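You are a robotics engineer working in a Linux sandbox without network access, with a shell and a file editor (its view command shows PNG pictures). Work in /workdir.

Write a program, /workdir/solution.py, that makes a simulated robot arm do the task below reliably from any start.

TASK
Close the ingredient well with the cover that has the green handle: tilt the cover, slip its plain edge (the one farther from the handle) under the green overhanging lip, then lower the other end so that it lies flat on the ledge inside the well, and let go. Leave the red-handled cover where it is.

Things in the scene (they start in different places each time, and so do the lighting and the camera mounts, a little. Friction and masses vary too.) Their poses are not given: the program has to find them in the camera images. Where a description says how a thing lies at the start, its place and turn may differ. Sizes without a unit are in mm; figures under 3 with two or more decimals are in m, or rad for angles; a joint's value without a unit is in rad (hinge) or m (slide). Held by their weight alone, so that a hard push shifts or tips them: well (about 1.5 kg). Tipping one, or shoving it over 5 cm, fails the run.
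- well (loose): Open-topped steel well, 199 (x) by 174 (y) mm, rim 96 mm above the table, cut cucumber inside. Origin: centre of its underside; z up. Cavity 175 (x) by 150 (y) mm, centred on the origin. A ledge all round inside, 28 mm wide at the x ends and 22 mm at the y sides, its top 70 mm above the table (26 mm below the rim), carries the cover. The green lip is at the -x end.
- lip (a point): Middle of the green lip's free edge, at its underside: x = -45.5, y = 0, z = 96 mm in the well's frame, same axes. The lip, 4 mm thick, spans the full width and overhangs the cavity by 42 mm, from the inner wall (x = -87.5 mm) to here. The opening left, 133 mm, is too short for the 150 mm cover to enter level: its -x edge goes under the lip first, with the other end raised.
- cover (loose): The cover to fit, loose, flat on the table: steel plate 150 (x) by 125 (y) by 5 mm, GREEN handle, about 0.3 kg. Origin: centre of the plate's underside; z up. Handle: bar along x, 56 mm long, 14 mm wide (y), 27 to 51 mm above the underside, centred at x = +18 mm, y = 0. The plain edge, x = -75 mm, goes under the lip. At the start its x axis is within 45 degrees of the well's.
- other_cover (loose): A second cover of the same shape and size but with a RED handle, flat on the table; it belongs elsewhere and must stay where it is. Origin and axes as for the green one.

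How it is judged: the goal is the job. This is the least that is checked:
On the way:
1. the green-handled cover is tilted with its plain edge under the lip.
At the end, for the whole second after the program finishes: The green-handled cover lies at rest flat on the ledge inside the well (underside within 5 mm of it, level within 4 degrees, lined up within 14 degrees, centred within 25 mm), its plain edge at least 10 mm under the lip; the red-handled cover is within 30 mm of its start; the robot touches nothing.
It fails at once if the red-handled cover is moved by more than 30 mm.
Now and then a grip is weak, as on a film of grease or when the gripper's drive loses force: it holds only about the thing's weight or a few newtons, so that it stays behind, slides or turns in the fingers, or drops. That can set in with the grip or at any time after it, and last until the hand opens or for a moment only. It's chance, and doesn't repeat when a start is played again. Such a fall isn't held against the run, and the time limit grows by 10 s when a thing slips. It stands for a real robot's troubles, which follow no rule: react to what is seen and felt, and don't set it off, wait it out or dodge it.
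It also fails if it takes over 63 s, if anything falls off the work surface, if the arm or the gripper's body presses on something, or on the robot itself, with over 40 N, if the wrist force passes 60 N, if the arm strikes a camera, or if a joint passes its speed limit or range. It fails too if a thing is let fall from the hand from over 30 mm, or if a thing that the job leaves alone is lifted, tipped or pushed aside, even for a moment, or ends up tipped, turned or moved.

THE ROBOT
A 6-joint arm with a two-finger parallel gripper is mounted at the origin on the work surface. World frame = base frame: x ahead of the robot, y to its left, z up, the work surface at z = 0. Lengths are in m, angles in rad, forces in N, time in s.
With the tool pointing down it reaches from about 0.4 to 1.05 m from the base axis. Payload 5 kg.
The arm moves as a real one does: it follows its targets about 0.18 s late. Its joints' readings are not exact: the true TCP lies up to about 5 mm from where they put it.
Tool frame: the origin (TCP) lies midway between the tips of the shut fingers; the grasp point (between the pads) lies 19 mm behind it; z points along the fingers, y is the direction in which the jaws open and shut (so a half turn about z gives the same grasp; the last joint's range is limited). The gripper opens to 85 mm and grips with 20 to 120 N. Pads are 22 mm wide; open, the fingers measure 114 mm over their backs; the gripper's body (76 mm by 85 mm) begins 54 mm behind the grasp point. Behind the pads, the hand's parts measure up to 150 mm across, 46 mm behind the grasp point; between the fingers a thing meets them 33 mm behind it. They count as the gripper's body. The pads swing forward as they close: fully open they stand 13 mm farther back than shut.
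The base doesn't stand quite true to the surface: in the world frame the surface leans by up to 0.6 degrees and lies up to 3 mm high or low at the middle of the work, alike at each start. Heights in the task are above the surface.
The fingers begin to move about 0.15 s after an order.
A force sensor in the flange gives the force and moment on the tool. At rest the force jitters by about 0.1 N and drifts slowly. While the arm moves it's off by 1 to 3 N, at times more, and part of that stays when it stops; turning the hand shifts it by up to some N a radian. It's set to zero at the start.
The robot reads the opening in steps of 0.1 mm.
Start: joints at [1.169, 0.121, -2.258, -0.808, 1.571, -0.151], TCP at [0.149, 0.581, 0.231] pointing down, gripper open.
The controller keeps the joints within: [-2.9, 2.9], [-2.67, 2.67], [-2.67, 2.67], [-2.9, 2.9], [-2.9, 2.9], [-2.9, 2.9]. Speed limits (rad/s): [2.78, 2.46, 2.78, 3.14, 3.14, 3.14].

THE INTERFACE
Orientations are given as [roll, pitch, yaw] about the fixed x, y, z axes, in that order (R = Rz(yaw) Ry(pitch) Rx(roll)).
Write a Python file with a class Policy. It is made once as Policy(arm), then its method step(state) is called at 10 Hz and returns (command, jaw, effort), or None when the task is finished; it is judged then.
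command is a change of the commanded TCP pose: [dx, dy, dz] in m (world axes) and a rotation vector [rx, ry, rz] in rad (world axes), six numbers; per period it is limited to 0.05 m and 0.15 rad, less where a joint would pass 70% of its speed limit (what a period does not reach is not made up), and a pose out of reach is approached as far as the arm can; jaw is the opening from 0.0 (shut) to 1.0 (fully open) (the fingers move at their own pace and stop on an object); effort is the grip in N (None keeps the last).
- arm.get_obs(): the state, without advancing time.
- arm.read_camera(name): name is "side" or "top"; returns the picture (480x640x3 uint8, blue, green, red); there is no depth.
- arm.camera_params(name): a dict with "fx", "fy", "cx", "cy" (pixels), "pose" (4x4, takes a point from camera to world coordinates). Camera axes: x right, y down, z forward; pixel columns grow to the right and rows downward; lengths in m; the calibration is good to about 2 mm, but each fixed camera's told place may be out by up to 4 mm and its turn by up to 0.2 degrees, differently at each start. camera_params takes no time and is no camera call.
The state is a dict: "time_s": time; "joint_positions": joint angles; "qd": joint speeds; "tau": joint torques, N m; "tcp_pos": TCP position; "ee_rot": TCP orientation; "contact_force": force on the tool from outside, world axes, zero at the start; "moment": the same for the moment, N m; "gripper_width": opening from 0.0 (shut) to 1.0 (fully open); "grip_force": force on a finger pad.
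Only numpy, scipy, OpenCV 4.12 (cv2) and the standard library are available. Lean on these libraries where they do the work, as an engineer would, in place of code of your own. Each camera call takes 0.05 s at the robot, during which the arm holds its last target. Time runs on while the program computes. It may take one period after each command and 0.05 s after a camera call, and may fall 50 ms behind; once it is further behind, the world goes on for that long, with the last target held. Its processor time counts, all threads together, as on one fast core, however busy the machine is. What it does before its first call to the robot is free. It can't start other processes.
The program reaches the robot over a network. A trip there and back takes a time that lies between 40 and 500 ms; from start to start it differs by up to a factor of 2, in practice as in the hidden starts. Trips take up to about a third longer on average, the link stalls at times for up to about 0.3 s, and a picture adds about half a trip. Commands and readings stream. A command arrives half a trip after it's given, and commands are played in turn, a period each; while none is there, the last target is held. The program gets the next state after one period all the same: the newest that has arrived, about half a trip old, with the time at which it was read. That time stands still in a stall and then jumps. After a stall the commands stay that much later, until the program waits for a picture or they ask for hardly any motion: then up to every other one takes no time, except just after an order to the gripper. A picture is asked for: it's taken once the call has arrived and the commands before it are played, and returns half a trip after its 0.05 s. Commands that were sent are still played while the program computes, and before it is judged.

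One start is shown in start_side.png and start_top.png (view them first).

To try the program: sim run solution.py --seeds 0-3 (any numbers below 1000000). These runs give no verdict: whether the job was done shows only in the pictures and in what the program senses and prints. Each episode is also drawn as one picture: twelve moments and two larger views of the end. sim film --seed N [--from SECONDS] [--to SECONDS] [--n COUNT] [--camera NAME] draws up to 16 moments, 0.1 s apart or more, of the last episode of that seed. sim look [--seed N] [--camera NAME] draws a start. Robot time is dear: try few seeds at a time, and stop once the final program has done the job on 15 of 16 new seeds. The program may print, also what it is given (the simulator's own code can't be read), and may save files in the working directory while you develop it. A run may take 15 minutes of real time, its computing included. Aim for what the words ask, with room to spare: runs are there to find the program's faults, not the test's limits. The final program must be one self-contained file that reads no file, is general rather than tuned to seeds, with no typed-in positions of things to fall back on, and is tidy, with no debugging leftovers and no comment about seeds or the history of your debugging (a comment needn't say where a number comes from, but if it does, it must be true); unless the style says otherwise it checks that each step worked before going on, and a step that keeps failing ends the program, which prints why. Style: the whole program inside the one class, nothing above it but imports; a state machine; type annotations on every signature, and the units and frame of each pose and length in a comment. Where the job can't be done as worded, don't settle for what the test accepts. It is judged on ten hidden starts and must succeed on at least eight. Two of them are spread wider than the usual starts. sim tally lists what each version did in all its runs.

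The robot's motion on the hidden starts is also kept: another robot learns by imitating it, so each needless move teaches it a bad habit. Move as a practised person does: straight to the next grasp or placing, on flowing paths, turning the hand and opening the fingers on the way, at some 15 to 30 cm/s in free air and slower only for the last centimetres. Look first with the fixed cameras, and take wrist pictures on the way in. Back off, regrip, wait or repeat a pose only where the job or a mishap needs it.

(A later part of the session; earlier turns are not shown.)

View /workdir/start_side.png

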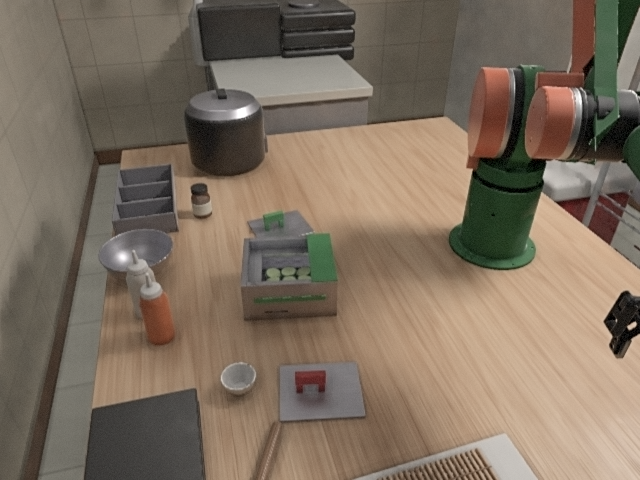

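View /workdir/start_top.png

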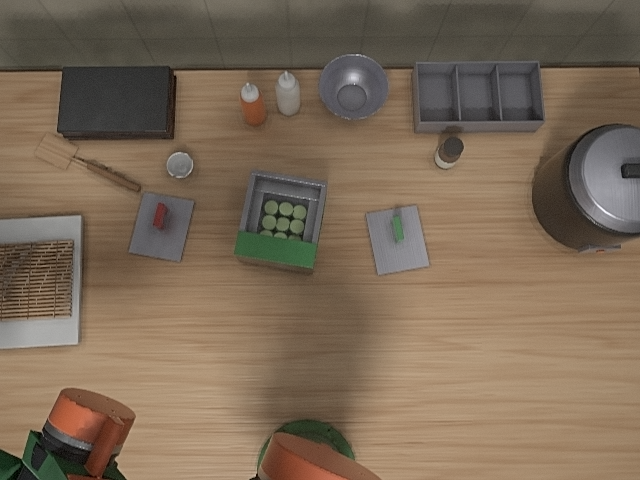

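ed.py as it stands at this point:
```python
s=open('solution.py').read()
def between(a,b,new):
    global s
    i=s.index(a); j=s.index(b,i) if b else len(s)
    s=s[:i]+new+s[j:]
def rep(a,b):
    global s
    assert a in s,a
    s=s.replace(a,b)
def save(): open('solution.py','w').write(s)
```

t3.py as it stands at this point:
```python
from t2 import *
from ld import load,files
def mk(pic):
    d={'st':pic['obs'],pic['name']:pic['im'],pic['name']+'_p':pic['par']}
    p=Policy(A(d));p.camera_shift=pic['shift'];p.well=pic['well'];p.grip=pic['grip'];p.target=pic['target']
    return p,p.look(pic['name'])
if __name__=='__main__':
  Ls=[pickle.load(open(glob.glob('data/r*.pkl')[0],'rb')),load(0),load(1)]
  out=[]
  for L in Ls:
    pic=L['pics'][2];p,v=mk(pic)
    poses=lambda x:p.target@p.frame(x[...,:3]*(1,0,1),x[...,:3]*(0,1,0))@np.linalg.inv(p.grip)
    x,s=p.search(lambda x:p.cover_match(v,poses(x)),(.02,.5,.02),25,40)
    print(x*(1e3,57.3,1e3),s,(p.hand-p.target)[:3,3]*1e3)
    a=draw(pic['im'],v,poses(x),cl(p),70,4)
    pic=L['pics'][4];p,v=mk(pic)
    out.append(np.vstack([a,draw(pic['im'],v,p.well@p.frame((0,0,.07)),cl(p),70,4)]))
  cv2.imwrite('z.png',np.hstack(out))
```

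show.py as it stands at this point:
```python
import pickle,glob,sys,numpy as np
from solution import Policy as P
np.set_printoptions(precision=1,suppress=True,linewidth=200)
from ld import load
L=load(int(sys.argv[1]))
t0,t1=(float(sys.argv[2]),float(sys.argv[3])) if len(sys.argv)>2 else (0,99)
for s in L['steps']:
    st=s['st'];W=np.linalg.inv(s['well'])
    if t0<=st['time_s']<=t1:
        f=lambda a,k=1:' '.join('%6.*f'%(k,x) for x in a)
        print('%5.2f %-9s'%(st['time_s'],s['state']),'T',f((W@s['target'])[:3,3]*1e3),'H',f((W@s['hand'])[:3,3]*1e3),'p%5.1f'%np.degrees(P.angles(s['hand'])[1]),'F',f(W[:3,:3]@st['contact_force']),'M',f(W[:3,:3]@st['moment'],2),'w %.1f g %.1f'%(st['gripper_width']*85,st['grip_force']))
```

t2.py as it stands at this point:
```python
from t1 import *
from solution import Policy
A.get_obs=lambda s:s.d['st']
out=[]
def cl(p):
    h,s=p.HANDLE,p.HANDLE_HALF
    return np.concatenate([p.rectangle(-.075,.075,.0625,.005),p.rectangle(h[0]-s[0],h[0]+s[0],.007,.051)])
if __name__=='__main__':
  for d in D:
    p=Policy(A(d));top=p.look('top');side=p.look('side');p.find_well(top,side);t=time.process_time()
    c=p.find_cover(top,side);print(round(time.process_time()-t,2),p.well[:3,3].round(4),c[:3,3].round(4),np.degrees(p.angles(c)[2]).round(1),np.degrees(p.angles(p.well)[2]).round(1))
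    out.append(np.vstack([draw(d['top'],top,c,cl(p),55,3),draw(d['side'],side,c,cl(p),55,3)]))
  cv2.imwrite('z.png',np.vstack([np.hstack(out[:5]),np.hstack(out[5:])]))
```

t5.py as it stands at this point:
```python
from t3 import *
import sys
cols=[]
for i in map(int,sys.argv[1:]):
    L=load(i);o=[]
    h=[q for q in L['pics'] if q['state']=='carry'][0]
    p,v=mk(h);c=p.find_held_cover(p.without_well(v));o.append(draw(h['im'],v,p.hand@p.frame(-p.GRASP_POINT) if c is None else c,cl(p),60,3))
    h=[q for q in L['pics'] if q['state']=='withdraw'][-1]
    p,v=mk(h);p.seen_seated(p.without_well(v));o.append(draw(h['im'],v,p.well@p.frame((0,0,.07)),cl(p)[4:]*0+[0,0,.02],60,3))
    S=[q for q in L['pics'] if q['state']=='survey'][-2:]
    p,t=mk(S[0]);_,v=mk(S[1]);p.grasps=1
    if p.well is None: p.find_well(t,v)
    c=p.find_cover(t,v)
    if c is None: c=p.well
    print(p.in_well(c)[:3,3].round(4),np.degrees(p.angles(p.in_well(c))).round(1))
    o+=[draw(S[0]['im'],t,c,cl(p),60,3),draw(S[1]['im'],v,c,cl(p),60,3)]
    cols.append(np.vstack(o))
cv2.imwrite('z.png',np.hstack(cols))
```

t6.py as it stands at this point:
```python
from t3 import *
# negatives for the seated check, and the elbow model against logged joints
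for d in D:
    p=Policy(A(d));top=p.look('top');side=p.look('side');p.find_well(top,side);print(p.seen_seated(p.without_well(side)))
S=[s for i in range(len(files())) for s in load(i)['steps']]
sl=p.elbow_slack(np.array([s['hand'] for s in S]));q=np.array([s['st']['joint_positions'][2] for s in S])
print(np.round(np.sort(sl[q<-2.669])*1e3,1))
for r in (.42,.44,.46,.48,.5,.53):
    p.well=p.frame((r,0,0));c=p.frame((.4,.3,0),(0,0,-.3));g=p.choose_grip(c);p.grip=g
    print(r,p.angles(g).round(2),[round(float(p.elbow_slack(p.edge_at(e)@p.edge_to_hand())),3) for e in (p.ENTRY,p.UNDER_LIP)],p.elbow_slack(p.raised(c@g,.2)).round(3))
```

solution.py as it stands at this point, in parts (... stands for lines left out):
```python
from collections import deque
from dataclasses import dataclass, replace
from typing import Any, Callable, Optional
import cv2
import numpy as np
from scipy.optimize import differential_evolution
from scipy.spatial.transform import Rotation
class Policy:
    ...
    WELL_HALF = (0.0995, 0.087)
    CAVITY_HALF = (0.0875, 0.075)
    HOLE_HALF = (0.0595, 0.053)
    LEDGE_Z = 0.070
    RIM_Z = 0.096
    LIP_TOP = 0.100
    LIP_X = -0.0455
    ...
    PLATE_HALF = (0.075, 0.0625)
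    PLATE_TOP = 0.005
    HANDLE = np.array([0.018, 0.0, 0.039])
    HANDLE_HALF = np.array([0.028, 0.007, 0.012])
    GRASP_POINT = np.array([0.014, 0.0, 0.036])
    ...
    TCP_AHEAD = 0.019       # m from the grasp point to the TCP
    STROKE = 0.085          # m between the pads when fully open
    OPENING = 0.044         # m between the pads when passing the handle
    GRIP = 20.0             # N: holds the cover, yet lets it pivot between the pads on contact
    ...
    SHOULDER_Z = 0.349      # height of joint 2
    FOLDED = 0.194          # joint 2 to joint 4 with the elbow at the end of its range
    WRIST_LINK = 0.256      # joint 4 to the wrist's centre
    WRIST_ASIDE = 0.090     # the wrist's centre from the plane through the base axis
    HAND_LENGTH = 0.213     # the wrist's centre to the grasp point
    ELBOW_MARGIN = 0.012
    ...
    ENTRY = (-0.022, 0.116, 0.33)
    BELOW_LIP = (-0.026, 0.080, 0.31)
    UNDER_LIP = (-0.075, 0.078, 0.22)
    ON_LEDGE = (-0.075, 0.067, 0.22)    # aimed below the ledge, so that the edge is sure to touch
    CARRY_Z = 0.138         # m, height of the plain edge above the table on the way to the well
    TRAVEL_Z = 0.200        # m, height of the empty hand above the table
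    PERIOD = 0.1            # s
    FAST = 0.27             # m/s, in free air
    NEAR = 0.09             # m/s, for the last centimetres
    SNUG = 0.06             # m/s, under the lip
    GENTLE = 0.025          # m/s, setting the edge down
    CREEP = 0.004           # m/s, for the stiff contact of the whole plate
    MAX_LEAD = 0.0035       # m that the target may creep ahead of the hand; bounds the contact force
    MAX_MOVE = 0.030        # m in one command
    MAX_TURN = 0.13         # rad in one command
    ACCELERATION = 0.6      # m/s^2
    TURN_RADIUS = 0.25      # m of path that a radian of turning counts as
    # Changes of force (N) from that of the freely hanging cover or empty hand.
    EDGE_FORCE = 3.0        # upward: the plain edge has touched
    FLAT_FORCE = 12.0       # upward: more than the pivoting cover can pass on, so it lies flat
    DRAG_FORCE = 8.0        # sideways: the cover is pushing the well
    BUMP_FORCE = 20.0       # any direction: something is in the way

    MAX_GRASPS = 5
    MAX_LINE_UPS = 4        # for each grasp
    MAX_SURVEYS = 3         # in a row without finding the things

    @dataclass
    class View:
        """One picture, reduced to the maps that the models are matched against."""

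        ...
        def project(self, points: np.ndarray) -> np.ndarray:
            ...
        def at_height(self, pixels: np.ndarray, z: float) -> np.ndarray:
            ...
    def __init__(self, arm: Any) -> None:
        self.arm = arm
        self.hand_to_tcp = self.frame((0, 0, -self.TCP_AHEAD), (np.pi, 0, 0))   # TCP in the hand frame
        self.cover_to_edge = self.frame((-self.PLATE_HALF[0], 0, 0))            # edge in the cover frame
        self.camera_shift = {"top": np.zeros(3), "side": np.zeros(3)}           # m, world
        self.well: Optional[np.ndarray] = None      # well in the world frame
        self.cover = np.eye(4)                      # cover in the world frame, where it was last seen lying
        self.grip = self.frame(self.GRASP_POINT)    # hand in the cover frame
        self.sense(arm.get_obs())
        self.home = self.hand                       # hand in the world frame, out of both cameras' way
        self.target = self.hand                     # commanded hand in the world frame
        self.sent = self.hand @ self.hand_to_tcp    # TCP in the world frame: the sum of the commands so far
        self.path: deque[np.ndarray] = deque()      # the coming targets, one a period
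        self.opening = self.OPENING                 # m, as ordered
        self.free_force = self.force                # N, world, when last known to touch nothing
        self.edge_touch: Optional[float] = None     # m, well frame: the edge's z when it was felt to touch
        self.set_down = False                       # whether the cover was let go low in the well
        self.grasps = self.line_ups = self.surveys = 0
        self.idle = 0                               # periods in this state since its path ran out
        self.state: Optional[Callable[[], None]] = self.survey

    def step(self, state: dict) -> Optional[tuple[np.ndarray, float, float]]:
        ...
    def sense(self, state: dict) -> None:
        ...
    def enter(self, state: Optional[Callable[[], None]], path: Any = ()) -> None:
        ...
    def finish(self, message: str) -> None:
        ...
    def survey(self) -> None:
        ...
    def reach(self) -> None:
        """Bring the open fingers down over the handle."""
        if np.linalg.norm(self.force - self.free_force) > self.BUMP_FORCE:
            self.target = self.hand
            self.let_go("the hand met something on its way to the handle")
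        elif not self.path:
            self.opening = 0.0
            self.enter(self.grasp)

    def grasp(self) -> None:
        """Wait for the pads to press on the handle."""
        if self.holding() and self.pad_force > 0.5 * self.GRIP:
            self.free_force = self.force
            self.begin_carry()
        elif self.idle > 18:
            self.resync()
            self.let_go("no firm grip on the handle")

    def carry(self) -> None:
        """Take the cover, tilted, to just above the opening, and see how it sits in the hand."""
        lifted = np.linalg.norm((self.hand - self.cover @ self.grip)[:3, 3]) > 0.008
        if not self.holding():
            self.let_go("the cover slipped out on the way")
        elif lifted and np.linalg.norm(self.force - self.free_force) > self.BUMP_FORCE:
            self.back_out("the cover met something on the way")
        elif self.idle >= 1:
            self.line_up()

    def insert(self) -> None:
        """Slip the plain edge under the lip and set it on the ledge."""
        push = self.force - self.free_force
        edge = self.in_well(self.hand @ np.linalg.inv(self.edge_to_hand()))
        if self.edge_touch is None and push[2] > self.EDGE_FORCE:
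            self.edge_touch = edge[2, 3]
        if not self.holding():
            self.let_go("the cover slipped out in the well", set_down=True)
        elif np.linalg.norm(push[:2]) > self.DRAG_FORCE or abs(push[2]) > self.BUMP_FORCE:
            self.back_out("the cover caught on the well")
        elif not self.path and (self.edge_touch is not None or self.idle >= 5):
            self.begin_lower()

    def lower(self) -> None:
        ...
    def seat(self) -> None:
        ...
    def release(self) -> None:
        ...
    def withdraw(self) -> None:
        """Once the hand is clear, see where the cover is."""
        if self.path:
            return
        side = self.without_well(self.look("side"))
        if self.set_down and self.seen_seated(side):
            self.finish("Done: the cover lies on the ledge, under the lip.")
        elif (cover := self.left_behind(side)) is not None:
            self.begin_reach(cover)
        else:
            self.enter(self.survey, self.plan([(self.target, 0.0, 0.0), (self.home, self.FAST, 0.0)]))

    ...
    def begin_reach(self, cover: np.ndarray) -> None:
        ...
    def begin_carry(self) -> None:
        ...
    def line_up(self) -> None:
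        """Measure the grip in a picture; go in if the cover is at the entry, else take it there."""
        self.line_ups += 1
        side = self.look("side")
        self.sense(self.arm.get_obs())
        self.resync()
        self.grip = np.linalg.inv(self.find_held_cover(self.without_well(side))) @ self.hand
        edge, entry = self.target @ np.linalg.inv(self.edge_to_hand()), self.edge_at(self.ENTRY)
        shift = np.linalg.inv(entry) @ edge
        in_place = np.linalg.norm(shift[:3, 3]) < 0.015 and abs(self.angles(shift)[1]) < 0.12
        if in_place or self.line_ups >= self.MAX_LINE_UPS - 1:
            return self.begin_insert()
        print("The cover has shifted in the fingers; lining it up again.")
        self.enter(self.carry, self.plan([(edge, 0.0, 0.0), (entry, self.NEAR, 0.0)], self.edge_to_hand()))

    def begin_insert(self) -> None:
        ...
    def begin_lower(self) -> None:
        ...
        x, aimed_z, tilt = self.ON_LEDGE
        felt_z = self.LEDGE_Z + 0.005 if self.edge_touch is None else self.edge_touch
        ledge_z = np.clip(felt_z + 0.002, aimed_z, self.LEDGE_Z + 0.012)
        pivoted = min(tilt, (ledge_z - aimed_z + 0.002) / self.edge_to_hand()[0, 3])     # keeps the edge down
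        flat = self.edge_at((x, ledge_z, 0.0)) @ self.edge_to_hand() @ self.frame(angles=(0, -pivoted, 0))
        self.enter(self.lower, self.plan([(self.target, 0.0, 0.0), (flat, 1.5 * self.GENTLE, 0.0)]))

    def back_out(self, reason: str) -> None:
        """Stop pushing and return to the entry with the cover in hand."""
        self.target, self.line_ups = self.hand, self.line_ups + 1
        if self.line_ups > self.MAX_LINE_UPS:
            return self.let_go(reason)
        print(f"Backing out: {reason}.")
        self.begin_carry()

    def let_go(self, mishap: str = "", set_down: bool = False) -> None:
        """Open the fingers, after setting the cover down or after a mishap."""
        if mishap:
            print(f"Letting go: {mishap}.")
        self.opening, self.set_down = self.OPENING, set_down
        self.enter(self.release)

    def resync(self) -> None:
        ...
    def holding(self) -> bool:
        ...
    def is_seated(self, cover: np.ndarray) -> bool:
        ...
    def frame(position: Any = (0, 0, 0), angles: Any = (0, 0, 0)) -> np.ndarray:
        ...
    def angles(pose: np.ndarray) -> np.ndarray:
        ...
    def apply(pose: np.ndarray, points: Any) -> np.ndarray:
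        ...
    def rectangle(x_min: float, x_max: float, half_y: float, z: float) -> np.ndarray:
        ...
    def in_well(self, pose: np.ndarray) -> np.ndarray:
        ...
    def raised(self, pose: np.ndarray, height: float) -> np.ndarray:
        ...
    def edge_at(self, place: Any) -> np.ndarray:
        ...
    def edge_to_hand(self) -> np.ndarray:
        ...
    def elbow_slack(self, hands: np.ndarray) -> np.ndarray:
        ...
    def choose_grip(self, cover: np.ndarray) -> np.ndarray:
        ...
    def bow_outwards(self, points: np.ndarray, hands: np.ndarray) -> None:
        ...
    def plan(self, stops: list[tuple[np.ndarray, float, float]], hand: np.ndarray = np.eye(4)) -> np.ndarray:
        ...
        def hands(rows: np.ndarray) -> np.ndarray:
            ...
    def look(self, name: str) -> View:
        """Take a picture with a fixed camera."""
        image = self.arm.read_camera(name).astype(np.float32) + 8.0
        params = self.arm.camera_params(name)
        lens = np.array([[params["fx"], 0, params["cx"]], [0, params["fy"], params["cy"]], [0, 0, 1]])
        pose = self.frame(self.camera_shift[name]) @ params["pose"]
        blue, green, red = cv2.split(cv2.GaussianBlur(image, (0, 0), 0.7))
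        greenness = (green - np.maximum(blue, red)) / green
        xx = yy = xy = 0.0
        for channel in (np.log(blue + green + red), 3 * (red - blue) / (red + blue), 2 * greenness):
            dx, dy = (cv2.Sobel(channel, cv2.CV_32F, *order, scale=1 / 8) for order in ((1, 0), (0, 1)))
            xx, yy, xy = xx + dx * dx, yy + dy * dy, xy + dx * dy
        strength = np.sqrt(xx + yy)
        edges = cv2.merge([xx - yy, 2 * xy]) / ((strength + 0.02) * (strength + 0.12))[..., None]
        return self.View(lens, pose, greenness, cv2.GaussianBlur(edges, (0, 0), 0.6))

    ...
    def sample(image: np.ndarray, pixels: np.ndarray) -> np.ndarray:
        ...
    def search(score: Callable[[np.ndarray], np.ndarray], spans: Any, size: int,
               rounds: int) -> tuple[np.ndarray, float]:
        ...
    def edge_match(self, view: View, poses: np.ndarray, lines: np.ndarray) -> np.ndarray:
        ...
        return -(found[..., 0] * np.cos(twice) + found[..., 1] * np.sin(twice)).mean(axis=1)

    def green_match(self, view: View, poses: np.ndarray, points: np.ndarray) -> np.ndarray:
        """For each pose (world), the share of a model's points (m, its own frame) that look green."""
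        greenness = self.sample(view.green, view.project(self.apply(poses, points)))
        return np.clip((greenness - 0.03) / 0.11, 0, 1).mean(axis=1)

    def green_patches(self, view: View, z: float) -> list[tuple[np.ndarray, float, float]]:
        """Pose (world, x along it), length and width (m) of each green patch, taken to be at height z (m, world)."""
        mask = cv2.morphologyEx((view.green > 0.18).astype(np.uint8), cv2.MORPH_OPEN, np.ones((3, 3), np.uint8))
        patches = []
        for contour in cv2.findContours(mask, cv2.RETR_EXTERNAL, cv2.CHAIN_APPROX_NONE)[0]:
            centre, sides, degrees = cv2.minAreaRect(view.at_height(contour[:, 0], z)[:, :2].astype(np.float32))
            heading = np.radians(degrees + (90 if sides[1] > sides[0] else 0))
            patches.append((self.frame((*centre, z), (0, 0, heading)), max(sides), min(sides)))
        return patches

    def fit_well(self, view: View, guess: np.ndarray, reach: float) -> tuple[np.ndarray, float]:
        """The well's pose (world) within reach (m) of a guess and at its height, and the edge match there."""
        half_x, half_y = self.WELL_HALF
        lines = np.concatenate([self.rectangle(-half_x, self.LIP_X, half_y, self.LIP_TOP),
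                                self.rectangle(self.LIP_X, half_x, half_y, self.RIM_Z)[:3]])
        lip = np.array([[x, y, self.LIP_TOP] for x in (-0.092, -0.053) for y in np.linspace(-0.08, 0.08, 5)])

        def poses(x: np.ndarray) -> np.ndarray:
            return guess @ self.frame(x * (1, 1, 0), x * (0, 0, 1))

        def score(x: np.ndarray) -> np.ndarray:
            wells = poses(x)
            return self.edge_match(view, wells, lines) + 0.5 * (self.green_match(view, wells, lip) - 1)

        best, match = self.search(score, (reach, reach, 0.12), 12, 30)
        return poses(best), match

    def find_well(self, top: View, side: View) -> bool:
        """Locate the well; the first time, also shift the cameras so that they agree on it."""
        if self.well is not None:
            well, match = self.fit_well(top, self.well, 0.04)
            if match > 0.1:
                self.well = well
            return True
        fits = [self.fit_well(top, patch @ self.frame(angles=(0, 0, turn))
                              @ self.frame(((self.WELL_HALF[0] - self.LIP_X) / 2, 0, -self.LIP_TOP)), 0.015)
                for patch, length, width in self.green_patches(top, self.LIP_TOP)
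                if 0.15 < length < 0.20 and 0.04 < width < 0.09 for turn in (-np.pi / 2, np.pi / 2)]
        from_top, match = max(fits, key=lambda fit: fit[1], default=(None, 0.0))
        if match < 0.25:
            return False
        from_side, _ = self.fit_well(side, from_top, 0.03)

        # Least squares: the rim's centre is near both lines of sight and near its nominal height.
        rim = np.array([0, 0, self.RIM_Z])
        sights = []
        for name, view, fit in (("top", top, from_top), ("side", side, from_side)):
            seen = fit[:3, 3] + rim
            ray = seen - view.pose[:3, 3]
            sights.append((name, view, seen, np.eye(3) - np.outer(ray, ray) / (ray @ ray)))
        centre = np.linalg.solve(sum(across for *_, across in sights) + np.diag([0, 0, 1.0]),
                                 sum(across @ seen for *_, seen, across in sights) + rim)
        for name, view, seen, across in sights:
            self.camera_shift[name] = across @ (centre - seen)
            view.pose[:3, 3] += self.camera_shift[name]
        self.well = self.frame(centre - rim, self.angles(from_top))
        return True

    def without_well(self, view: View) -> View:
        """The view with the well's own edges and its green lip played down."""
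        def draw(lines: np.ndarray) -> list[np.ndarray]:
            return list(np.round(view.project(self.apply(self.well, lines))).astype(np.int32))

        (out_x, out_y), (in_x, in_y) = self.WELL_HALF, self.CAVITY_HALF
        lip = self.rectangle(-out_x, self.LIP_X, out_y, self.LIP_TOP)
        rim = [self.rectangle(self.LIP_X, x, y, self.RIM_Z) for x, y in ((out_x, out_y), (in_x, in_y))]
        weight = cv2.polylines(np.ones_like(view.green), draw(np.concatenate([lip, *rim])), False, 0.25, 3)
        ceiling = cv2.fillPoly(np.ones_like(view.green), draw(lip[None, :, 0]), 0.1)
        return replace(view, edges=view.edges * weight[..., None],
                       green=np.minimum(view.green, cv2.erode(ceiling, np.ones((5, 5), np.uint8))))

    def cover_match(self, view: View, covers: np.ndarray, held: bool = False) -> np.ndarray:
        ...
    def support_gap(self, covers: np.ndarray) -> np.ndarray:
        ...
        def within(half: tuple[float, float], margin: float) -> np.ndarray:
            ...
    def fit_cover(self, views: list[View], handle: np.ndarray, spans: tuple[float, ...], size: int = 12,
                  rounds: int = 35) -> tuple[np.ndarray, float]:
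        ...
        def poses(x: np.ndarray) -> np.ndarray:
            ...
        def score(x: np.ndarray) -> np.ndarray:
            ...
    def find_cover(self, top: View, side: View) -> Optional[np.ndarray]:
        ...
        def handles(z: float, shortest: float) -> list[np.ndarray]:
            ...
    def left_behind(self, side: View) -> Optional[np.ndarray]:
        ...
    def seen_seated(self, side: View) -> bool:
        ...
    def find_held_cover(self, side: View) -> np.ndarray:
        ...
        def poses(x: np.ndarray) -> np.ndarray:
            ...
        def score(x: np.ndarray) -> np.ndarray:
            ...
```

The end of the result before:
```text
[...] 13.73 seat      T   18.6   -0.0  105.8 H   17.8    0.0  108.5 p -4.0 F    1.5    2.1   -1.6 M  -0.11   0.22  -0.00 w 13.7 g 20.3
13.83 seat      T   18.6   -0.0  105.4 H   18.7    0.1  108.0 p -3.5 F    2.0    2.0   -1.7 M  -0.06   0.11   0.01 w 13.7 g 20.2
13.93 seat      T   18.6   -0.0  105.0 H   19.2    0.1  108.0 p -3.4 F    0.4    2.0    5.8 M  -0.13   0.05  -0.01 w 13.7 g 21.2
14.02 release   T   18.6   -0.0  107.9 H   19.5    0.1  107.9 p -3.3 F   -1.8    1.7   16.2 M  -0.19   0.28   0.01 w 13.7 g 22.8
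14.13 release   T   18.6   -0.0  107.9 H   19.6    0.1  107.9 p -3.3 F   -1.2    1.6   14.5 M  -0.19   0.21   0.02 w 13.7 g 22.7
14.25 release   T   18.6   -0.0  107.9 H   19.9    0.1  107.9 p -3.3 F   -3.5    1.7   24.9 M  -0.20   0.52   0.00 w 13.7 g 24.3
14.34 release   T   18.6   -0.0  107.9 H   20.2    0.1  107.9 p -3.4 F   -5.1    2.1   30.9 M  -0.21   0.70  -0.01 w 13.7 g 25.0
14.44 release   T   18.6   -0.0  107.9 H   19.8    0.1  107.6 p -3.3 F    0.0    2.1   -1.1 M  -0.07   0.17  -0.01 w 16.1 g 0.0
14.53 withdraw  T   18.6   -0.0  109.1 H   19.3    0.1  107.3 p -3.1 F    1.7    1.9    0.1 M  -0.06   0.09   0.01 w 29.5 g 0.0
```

```bash
cd /workdir; python3 - <<'E'
from ed import *
between("        lifted =","        elif self.idle >= 1",'''        if not self.holding():
            self.let_go("the cover slipped out on the way")
''')
rep('''            self.free_force = self.force
            self.begin_carry()''','''            self.begin_carry()''')
rep('''            self.enter(self.grasp)
''','''            # Rising a little as the pads close keeps them from pressing the cover down.
            self.enter(self.grasp, [self.target, self.frame((0, 0, 0.0012)) @ self.target])
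''')
between("    def back_out","    def let_go",'''    def back_out(self) -> None:
        """Stop pushing and return to the entry with the cover in hand."""
        self.target, self.line_ups = self.hand, self.line_ups + 1
        if self.line_ups > self.MAX_LINE_UPS:
            return self.finish("Stopped: the cover keeps catching on the well.")
        print("The cover caught on the well; backing out.")
        self.begin_carry()

''')
rep('self.back_out("the cover caught on the well")','self.back_out()')
rep("MAX_LINE_UPS = 4 ","MAX_LINE_UPS = 6 ")
rep("self.line_ups >= self.MAX_LINE_UPS - 1","self.line_ups >= 3")
rep('''        self.resync()
        self.grip =''','''        self.resync()
        self.track_well(side)
        self.grip =''')
rep('''            well, match = self.fit_well(top, self.well, 0.04)
            if match > 0.1:
                self.well = well
''','''            self.track_well(top)
''')
rep("    def find_well(",'''    def track_well(self, view: View) -> None:
        """Follow the well if the picture shows that it has been shoved."""
        well, match = self.fit_well(view, self.well, 0.03)
        moved = self.in_well(well)
        print("track", round(match, 2), np.round(moved[:2, 3] * 1e3, 1), np.degrees(self.angles(moved)[2]).round(1))
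        if match > 0.15 and (np.linalg.norm(moved[:3, 3]) > 0.005 or abs(self.angles(moved)[2]) > 0.04):
            self.well = well

    def find_well(''')
rep('''        side = self.without_well(self.look("side"))
        if self.set_down''','''        side = self.without_well(self.look("side"))
        if self.set_down''')
save()
E
cat > inj.py <<'E'

def inject(s,name,out):
    if not hasattr(s,'fired'): s.fired=None
    h=s.in_well(s.target)[:3,3] if s.well is not None else None
    if s.fired is None and h is not None and (COND): s.fired=0; print('INJECT',np.round(h*1e3))
    if s.fired is not None:
        s.fired+=1
        if s.fired<=3: return out[0],0.45,out[2]
    return out
E
mk(){ (cat solution.py devtail.py; sed "s/COND/$1/" inj.py) > dev.py; }
mk "name=='insert' and s.n==7"; sim run dev.py --seeds 20 | grep -v drawn
mk "name=='carry' and abs(h[1])<0.11"; sim run dev.py --seeds 21 | grep -v drawn
```

```text
seed 20: ran (25.4 s, 0.97 s of it while the program computed)
  peaks (forces smoothed over 0.04 s; joint_speed as a share of its limit): {'wrist_N': 22.59, 'joint_speed': 0.29}
  printed:
    flat [-0.24  0.06  0.66]
    0.0 reach | 3.7 grasp | 4.3 carry | track 0.35 [0.6 0.8] -0.1
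    held 0.27 [-0.2  0.8 -3.3]
    7.0 insert | INJECT [ 30.   0. 141.]
    Letting go: the cover slipped out in the well.
    8.5 release | 8.5 withdraw | seated 0.19 [ 25.7 -27.8  67.3] [  0.  -11.2   0.9]
    behind -0.44
    9.4 survey | track 0.54 [ 2.4 -0. ] -0.0
    flat [ 0.08  0.04 -0.2  -0.23]
    any [ 0.08  0.04 -0.2  -0.23  0.4  -0.14]
    13.5 reach | 18.9 grasp | 19.5 insert | 20.7 lower | 21.9 seat | 22.3 release | 22.7 withdraw | seated 0.28 [ 0.3 -2.2 70.3] [ 0.   0.9 -0.1]
    Done: the cover lies on the ledge, under the lip.
    23.6 None | /workdir/data/s1799218111704440297.pkl
1 run
seed 21: ran (15.26 s, 1.44 s of it while the program computed)
  peaks (forces smoothed over 0.04 s; joint_speed as a share of its limit): {'wrist_N': 3.75, 'joint_speed': 0.31}
  printed:
    flat [0.03 0.62]
    0.0 reach | 4.1 grasp | 4.7 carry | INJECT [-44. 109. 189.]
    Letting go: the cover slipped out on the way.
    6.4 release | 6.5 withdraw | behind -0.44
    7.2 survey | track 0.51 [-0.1 -0.1] 0.1
    flat [0.03 0.02]
    any [ 0.03  0.02 -0.1 ]
    track 0.51 [ 0.1 -0.1] 0.1
    flat [0.03 0.02]
    any [ 0.03  0.02 -0.07]
    track 0.51 [ 0.1 -0.1] 0.1
    flat [0.02 0.02]
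    any [ 0.02  0.02 -0.1 ]
    Stopped: can't find the green-handled cover.
    13.1 None | /workdir/data/s1799218139270446215.pkl
1 run
```

```bash
cd /workdir; cat > t7.py <<'E'
from t3 import *
import sys
cols=[]
for i in map(int,sys.argv[1:]):
    L=load(i)
    S=[q for q in L['pics'] if q['state']=='survey'][2:4]
    p,t=mk(S[0]);_,v=mk(S[1]);p.grasps=1;p.track_well(t);t0=time.process_time()
    c=p.find_cover(t,v)
    if c is None: c=p.well@p.frame((0,0,.07)); print('NONE')
    print(p.in_well(c)[:3,3].round(4),np.degrees(p.angles(p.in_well(c))).round(1),time.process_time()-t0)
    cols.append(np.vstack([draw(S[0]['im'],t,c,cl(p),100,2),draw(S[1]['im'],v,c,cl(p),100,2)]))
cv2.imwrite('z.png',np.hstack(cols))
E
python3 t7.py -2 -1;  python3 show.py -2 7.5 9.6
```

View /workdir/z.png

```text
track 0.54 [ 2.4 -0. ] -0.0
flat [ 0.08  0.04 -0.2  -0.23]
any [ 0.08  0.04 -0.2  -0.23  0.4  -0.14]
[0.0298 0.0001 0.0864] [ -1.  -13.6   0.8] 0.777865887
track 0.51 [-0.1 -0.1] 0.1
flat [0.03 0.02]
any [ 0.03  0.02 -0.1 ]
NONE
[0.   0.   0.07] [0. 0. 0.] 0.5281640829999998
 7.57 insert    T   49.0    0.0  163.8 H   51.0    0.5  180.8 p-19.1 F    4.6   -2.3   -2.3 M  -0.07   0.38   0.11 w 13.6 g 24.5
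 7.67 insert    T   47.6   -0.0  155.3 H   51.0    0.2  180.6 p-19.1 F    5.0   -2.3   -2.2 M  -0.07   0.37   0.11 w 13.6 g 24.5
 7.77 insert    T   44.4    0.0  148.3 H   50.9    0.0  178.9 p-19.1 F    4.6   -1.9   -1.1 M  -0.08   0.36   0.10 w 13.6 g 24.5
 7.87 insert    T   39.8    0.0  144.1 H   50.5   -0.1  174.0 p-19.1 F    5.4   -1.9   -1.4 M  -0.09   0.34   0.11 w 13.6 g 24.5
 7.97 insert    T   35.0    0.0  142.3 H   49.2    0.1  164.8 p-18.9 F    4.7   -1.7   -1.5 M  -0.07   0.35   0.10 w 13.6 g 24.5
 8.06 insert    T   30.3    0.0  141.3 H   47.0    0.4  155.1 p-18.5 F    4.9   -1.4   -2.1 M  -0.07   0.39   0.11 w 13.6 g 24.5
 8.17 insert    T   25.6    0.0  140.3 H   44.3    0.2  147.0 p-18.0 F    5.8   -2.0   -2.1 M  -0.09   0.33   0.10 w 13.6 g 24.4
 8.27 insert    T   20.9   -0.0  139.4 H   40.4    0.0  143.4 p-17.6 F    5.2   -2.7   -2.5 M  -0.09   0.34   0.11 w 13.6 g 24.4
 8.36 insert    T   16.2   -0.0  138.4 H   36.0    0.1  142.5 p-17.3 F    5.2   -2.3   -1.9 M  -0.08   0.33   0.13 w 13.6 g 24.4
 8.47 release   T   16.2   -0.0  138.4 H   31.2    0.0  142.7 p-16.8 F    5.3   -2.9    1.6 M  -0.06   0.14   0.12 w 28.1 g 0.0
 8.53 withdraw  T   15.9    0.0  139.4 H   28.4   -0.1  142.8 p-16.5 F    4.9   -2.6    0.8 M  -0.07   0.13   0.12 w 37.4 g 0.0
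 8.67 withdraw  T   14.6    0.0  144.4 H   22.3   -0.1  141.3 p-15.8 F    5.0   -2.3    1.4 M  -0.09   0.14   0.12 w 37.7 g 0.0
 8.76 withdraw  T   12.0   -0.0  154.3 H   18.5   -0.0  140.0 p-15.3 F    4.8   -2.9    1.7 M  -0.07   0.14   0.12 w 25.0 g 0.0
 8.86 withdraw  T    8.7   -0.0  168.8 H   16.8    0.0  139.5 p-15.1 F    4.9   -2.8    1.8 M  -0.07   0.13   0.12 w 38.2 g 0.0
 8.96 withdraw  T    6.6   -0.0  183.6 H   16.1    0.0  139.5 p-14.9 F    5.0   -2.7    1.2 M  -0.08   0.12   0.11 w 44.0 g 0.0
 9.05 withdraw  T    6.0   -0.0  193.8 H   14.5    0.2  141.5 p-14.7 F    5.9   -2.5    0.3 M  -0.06   0.12   0.11 w 44.0 g 0.0
 9.16 withdraw  T    5.9   -0.0  198.9 H   11.6    0.3  149.4 p-14.6 F    5.2   -3.1    0.3 M  -0.06   0.12   0.12 w 44.0 g 0.0
 9.27 withdraw  T    5.9   -0.0  200.0 H    8.7    0.1  163.9 p-14.7 F    5.7   -1.7    0.9 M  -0.04   0.12   0.13 w 44.0 g 0.0
 9.37 survey    T    4.4    3.1  200.3 H    7.4   -0.1  179.9 p-14.9 F    5.0   -2.3    1.9 M  -0.07   0.13   0.11 w 44.0 g 0.0
```

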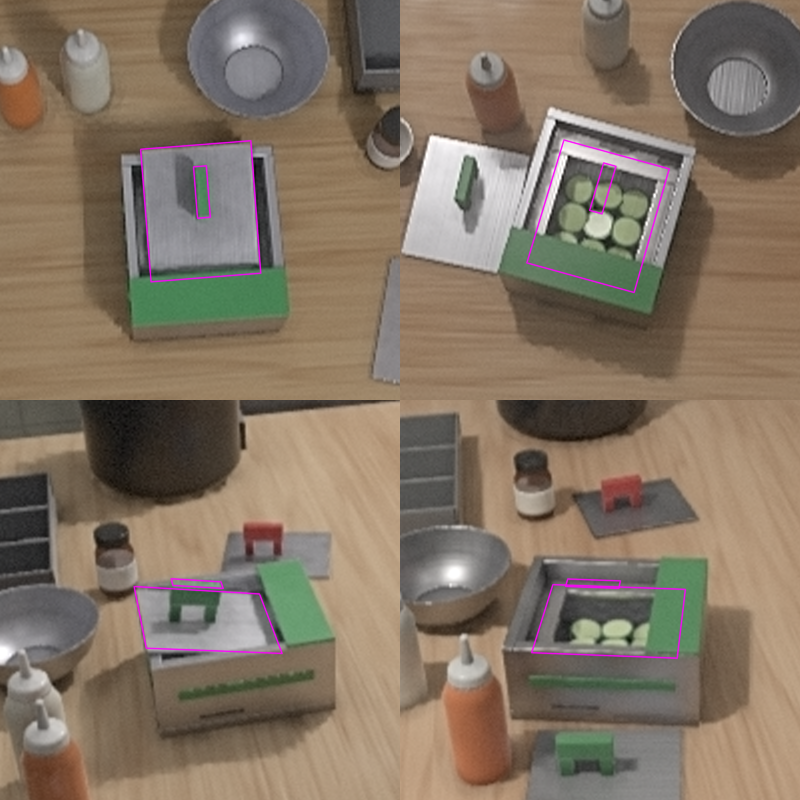

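```bash
cd /workdir; cat > t8.py <<'E'
from t3 import *
L=load(-1);S=[q for q in L['pics'] if q['state']=='survey'][2:4]
p,t=mk(S[0]);px=t.project(p.apply(p.well,[[0,.15,.04]]))[0].astype(int)
np.set_printoptions(linewidth=200)
print((t.green[px[1]-28:px[1]+8,px[0]-14:px[0]+12]*100).astype(int))
for s in load(-2)['steps']:
    if s['state']=='reach' and s['st']['time_s']>10: print(np.round(s['target'][:3,3]*1e3),round(float(p.elbow_slack(s['target'])),3),end=';')
E
python3 t8.py
```

```text
[[-16 -16 -16 -16 -16 -17 -17 -17 -18 -18 -18 -18 -18 -18 -18 -18 -18 -18 -21 -23 -23 -23 -23 -22 -23 -23]
 [-15 -16 -16 -16 -16 -16 -17 -17 -17 -18 -18 -18 -18 -18 -18 -18 -18 -18 -20 -21 -20 -19 -19 -20 -20 -20]
 [-12 -13 -14 -15 -16 -16 -16 -17 -17 -17 -17 -18 -18 -18 -18 -18 -17 -17 -19 -19 -18 -17 -17 -17 -17 -17]
 [ -5  -7  -9 -10 -12 -12 -14 -15 -16 -16 -17 -17 -17 -18 -18 -17 -16 -16 -18 -18 -18 -17 -16 -16 -16 -16]
 [ -2  -3  -4  -4  -5  -5  -7  -9 -11 -12 -13 -14 -15 -16 -16 -16 -15 -15 -16 -16 -17 -16 -15 -15 -15 -15]
 [ -1  -1  -2  -1  -2  -2  -3  -4  -5  -5  -6  -8  -9 -11 -12 -12 -13 -13 -14 -15 -16 -15 -14 -14 -15 -15]
 [ -1  -1  -1  -1  -1  -1  -2  -2  -2  -3  -3  -4  -4  -5  -6  -6  -7  -8 -10 -11 -12 -13 -13 -14 -14 -14]
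 [ -1  -1  -1  -1  -1  -1  -1  -1  -1  -1  -2  -2  -2  -2  -3  -3  -4  -4  -4  -5  -5  -7  -8 -10 -11 -12]
 [  0   0   0   0   0  -1  -1  -1  -1  -1  -1  -1  -1  -1  -1  -2  -2  -2  -2  -2  -3  -3  -4  -5  -6  -6]
 [  0   0   0   0   0   0   0   0   0   0   0   0   0   0  -1  -1  -1  -1  -1  -1  -2  -2  -2  -3  -3  -3]
 [  0   0   0   0   0   0   0   0   0   0   0   0   0   0   0   0   0   0  -1  -1  -1  -1  -1  -1  -2  -2]
 [  0   0   0   0   0   0   0   0   0   1   1   1   1   1   0   0   0   0   0  -1  -1  -1  -1  -1  -1  -1]
 [  0   0   0   0   0   0   0   0   1   2   4   4   3   2   1   0   0   0   0   0  -1  -1  -1  -1  -1  -1]
 [  0   0   0   0   0   0   0   0   1   4   7   8   7   6   3   1   0   0   0   0   0  -1  -1  -1  -1  -1]
 [  0   0   0   0   0   0   0   1   2   6   9  10   9   8   6   2   0   0   0   0   0   0  -1  -1  -1  -1]
 [  0   0   0   0   0   0   0   1   4   8  10  11  10  10   8   3   0   0   0   0   0   0  -1  -1  -1  -1]
 [  0   0   0   0   0   0   0   2   5   9  11  11  11  11   9   3   0   0   0   0   0   0   0  -1  -1  -1]
 [  0  -1   0   0   0   0   1   2   7  10  12  12  11  11   9   4   0   0   0   0   0   0   0  -1  -1  -1]
 [  0   0   0   0   0   0   1   3   8  11  12  12  11  12   9   4   0   0   0   0   0   0   0   0   0  -1]
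 [  0   0   0   0   0   0   1   4   9  11  12  12  12  12   9   4   0   0   0   0   0   0   0   0   0  -1]
 [  0   0   0   0   0   0   2   5  10  12  12  12  11  11   8   4   0   0   0   0   0   0   0   0   0   0]
 [  0   0   0   0   0   1   2   7  11  12  12  12  12  10   7   3   0   0   0   0   0   0   0   0   0   0]
 [  0   0   0   0   0   1   3   8  11  12  12  12  12  10   6   2   0   0   0   0   0   0   0   0   0   0]
 [  0   0   0   0   0   1   4   8  12  12  12  12  12   9   4   1   0   0   0   0   0   0   0   0   0   0]
 [  0   0   0   0   0   2   5   9  12  12  12  12  12   8   3   1   0   0  -1   0   0   0   0   0   0   0]
 [  0   0   0   0   1   2   6  11  12  13  13  13  11   6   2   0   0  -1  -1   0   0   0   0   0   0   0]
 [  0   0   0   0   1   3   8  11  12  13  12  13  10   5   1   0   0  -1  -1  -1   0   0   0   0   0   0]
 [  0   0   0   0   1   4   9  12  13  13  12  12   9   4   1   0  -1  -1  -1  -1   0   0   0   0   0   0]
 [  0   0   0   0   2   5  10  12  13  13  12  12   8   3   1   0  -1  -1   0   0   0   0   0   0   0   0]
 [  0   0   0   1   2   6  11  12  13  13  13  12   7   3   0   0  -1  -1   0   0   0   0   0   0   0   0]
 [  0   0   0   1   3   8  11  12  13  12  13  11   6   2   0   0   0  -1  -1  -1   0   0   0   0   0   0]
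 [  0   0   0   1   3   8  11  12  12  12  12  10   5   1   0   0  -1  -1  -1  -1   0   0   0   0   0   0]
 [  0   0   0   1   4   8  11  11  11  11  11   8   4   1   0   0  -1  -1  -1  -1   0   0   0   0   0   0]
 [  0   0   0   1   3   8  10  11  11  11  10   7   3   0   0  -1  -1  -1  -1  -1   0   0   0   0   0   0]
 [  0   0   0   0   2   7  10  10  10   9   9   6   3   0   0  -1  -1  -1  -1   0   0   0   0   0   0   0]
 [  0   0   0   0   1   3   7   9   8   8   6   4   2   0   0  -1  -1  -1  -1   0   0   0   0   0   0   0]]
[151. 579. 250.] 0.178;[155. 574. 249.] 0.173;[161. 568. 249.] 0.167;[170. 556. 248.] 0.156;[184. 541. 247.] 0.142;[199. 523. 245.] 0.127;[215. 505. 243.] 0.112;[231. 487. 242.] 0.098;[248. 469. 240.] 0.086;[264. 450. 239.] 0.074;[280. 432. 237.] 0.064;[296. 414. 236.] 0.054;[311. 395. 234.] 0.046;[327. 376. 233.] 0.038;[343. 357. 231.] 0.032;[358. 338. 230.] 0.026;[373. 318. 228.] 0.022;[387. 298. 227.] 0.018;[401. 278. 225.] 0.015;[415. 258. 224.] 0.013;[429. 238. 222.] 0.013;[442. 217. 221.] 0.013;[455. 196. 220.] 0.014;[468. 175. 218.] 0.016;[480. 154. 217.] 0.019;[492. 133. 215.] 0.022;[504. 111. 214.] 0.027;[516.  90. 212.] 0.033;[528.  69. 210.] 0.04;[539.  47. 209.] 0.047;[551.  26. 207.] 0.056;[563.   5. 205.] 0.066;[575. -16. 201.] 0.077;[587. -35. 193.] 0.089;[598. -51. 182.] 0.102;[607. -60. 168.] 0.112;[611. -63. 155.] 0.119;[613. -63. 146.] 0.124;[616. -63. 138.] 0.129;[618. -63. 129.] 0.134;[619. -64. 124.] 0.138;[619. -64. 123.] 0.139;
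```

```bash
cd /workdir; python3 - <<'E'
from ed import *
rep("        greenness = (green - np.maximum(blue, red)) / green\n","        greenness = np.minimum(green - blue, green - (red - 0.3 * blue) / 0.7) / green    # low for yellowish cucumber\n")
between("    def green_patches","    def fit_well",'''    def green_patches(self, view: View, z: float) -> list[tuple[np.ndarray, float, float]]:
        """Pose (world, x along it), length and width (m) of each green patch, taken to be at height z (m, world).

        A second, lower threshold adds the patches that glare has washed out.
        """
        patches = []
        for threshold in (0.17, 0.07):
            mask = cv2.morphologyEx((view.green > threshold).astype(np.uint8), cv2.MORPH_OPEN, np.ones((3, 3), np.uint8))
            for contour in cv2.findContours(mask, cv2.RETR_EXTERNAL, cv2.CHAIN_APPROX_NONE)[0]:
                centre, sides, degrees = cv2.minAreaRect(view.at_height(contour[:, 0], z)[:, :2].astype(np.float32))
                heading = np.radians(degrees + (90 if sides[1] > sides[0] else 0))
                if not any(np.linalg.norm(pose[:2, 3] - centre) < 0.006 and length > 0.75 * max(sides)
                           for pose, length, _ in patches):
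                    patches.append((self.frame((*centre, z), (0, 0, heading)), max(sides), min(sides)))
        return patches

''')
rep("if match < 0.25:","if match < 0.15:")
rep("draw(lip[None, :, 0]), 0.1)","draw(lip[None, :, 0]), 0.06)")
save()
E
python3 t2.py; python3 t7.py -2 -1; python3 t5.py 2 3 4 5 | grep -v -e flat -e track; python3 t6.py | grep seated
```

```text
flat [-0.26  0.   -0.23 -0.23  0.56  0.   -0.24]
0.57 [ 0.5379  0.087  -0.0029] [ 0.4766 -0.1843 -0.002 ] 11.0 -16.6
flat [ 0.06  0.61 -0.36 -0.25]
0.32 [ 0.6239  0.0717 -0.0011] [ 0.4701 -0.432  -0.0006] -3.9 15.5
flat [ 0.03  0.65  0.03 -0.3 ]
0.34 [ 0.5214 -0.053  -0.0019] [ 0.3565  0.2558 -0.0005] -21.2 -7.2
flat [ 0.77 -0.43 -0.29]
0.22 [ 0.5062  0.0378 -0.0023] [ 0.3781  0.3812 -0.0012] 4.1 12.0
flat [-0.11  0.41 -0.11 -0.36 -0.34]
0.4 [ 0.6853  0.0945 -0.0025] [ 0.6177 -0.3022 -0.0028] -14.9 -14.6
flat [-0.11 -0.27  0.5  -0.07]
0.35 [ 0.5612 -0.095  -0.0019] [ 5.331e-01 -3.787e-01 -5.000e-04] -15.5 3.0
flat [0.05 0.7 ]
0.17 [ 0.4888  0.0801 -0.0017] [ 0.5168  0.3226 -0.0028] -7.7 -4.2
flat [-0.24  0.66 -0.05 -0.31]
0.29 [ 0.5028 -0.0906 -0.0033] [0.4009 0.3362 0.0005] 21.2 10.0
flat [ 0.58 -0.02 -0.31]
0.23 [ 0.6295 -0.0431 -0.0021] [ 0.4376 -0.3387 -0.001 ] 15.1 -9.0
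flat [-0.18  0.64 -0.39 -0.26]
0.26 [ 6.42e-01 -4.50e-02 -1.00e-04] [ 5.043e-01  3.476e-01 -1.000e-04] -5.8 9.7
track 0.57 [2.4 0.1] -0.1
flat [ 0.07  0.04 -0.2  -0.23]
any [ 0.07  0.04 -0.2  -0.23  0.4  -0.27]
[ 0.0299 -0.0001  0.086 ] [ -1.2 -13.7   0.7] 0.8920335309999998
track 0.53 [ 0.  -0.2] 0.1
flat [0.02 0.02 0.48 0.17]
[-0.0116  0.1621  0.0028] [0.  0.  3.6] 0.29381966000000004
held 0.25 [-1.9  0.9 -3.8]
seated 0.22 [13.2  2.  69.5] [-0.  -1.7  1.1]
any [-0.12 -0.21  0.31 -0.15]
[0.0108 0.0038 0.0704] [-2.2  1.2 -0.1]
held 0.31 [-1.6  0.4 -5.7]
seated 0.26 [-4.5  0.  70.4] [-0.   1.1 -1.2]
any [-0.29 -0.25 -0.23 -0.24 -0.27 -0.29  0.28 -0.06]
[-0.0046  0.0032  0.0715] [-2.1  0.8 -0.4]
held -0.14 [-2.7  2.2 -6.3]
seated -0.01 [ 7.9 -3.2 69.4] [ 0. -2.  4.]
any [-0.08 -0.06  0.02  0.05 -0.23 -0.19  0.13 -0.26]
[0.0055 0.0036 0.0733] [-0.8  1.1  0.3]
held 0.01 [-2.3  0.6  0.3]
seated 0.12 [-7.  -1.  69.8] [ 0.  -0.7 -1. ]
any [-0.26 -0.25 -0.29 -0.28 -0.19 -0.15  0.14 -0.1 ]
[-0.0062  0.002   0.0727] [-2.9 -3.3 -2.7]
seated -0.39 [ 5.2 14.4 69.1] [-0.  -3.1  0. ]
seated -0.34 [12.6  2.3 69.1] [ 0.  -3.1  0.8]
seated -0.39 [-14.2   1.7  68.6] [-0.  -5.   0.4]
seated -0.34 [11.2 -1.6 69.2] [ 0.  -2.8  0.3]
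seated -0.3 [-15.6   6.2  73.7] [ 0.  10.   1.5]
seated -0.36 [29.5 22.6 70.2] [ 0.   0.7 -0.6]
seated -0.37 [14.5  5.8 70.4] [-0.   1.1  0. ]
seated -0.34 [-2.   4.4 69.1] [ 0.  -3.1  4. ]
seated -0.36 [12.  -5.1 70.7] [ 0.   2.1 -0.7]
seated -0.31 [12.5  3.2 69.9] [ 0.  -0.5  1.9]
```

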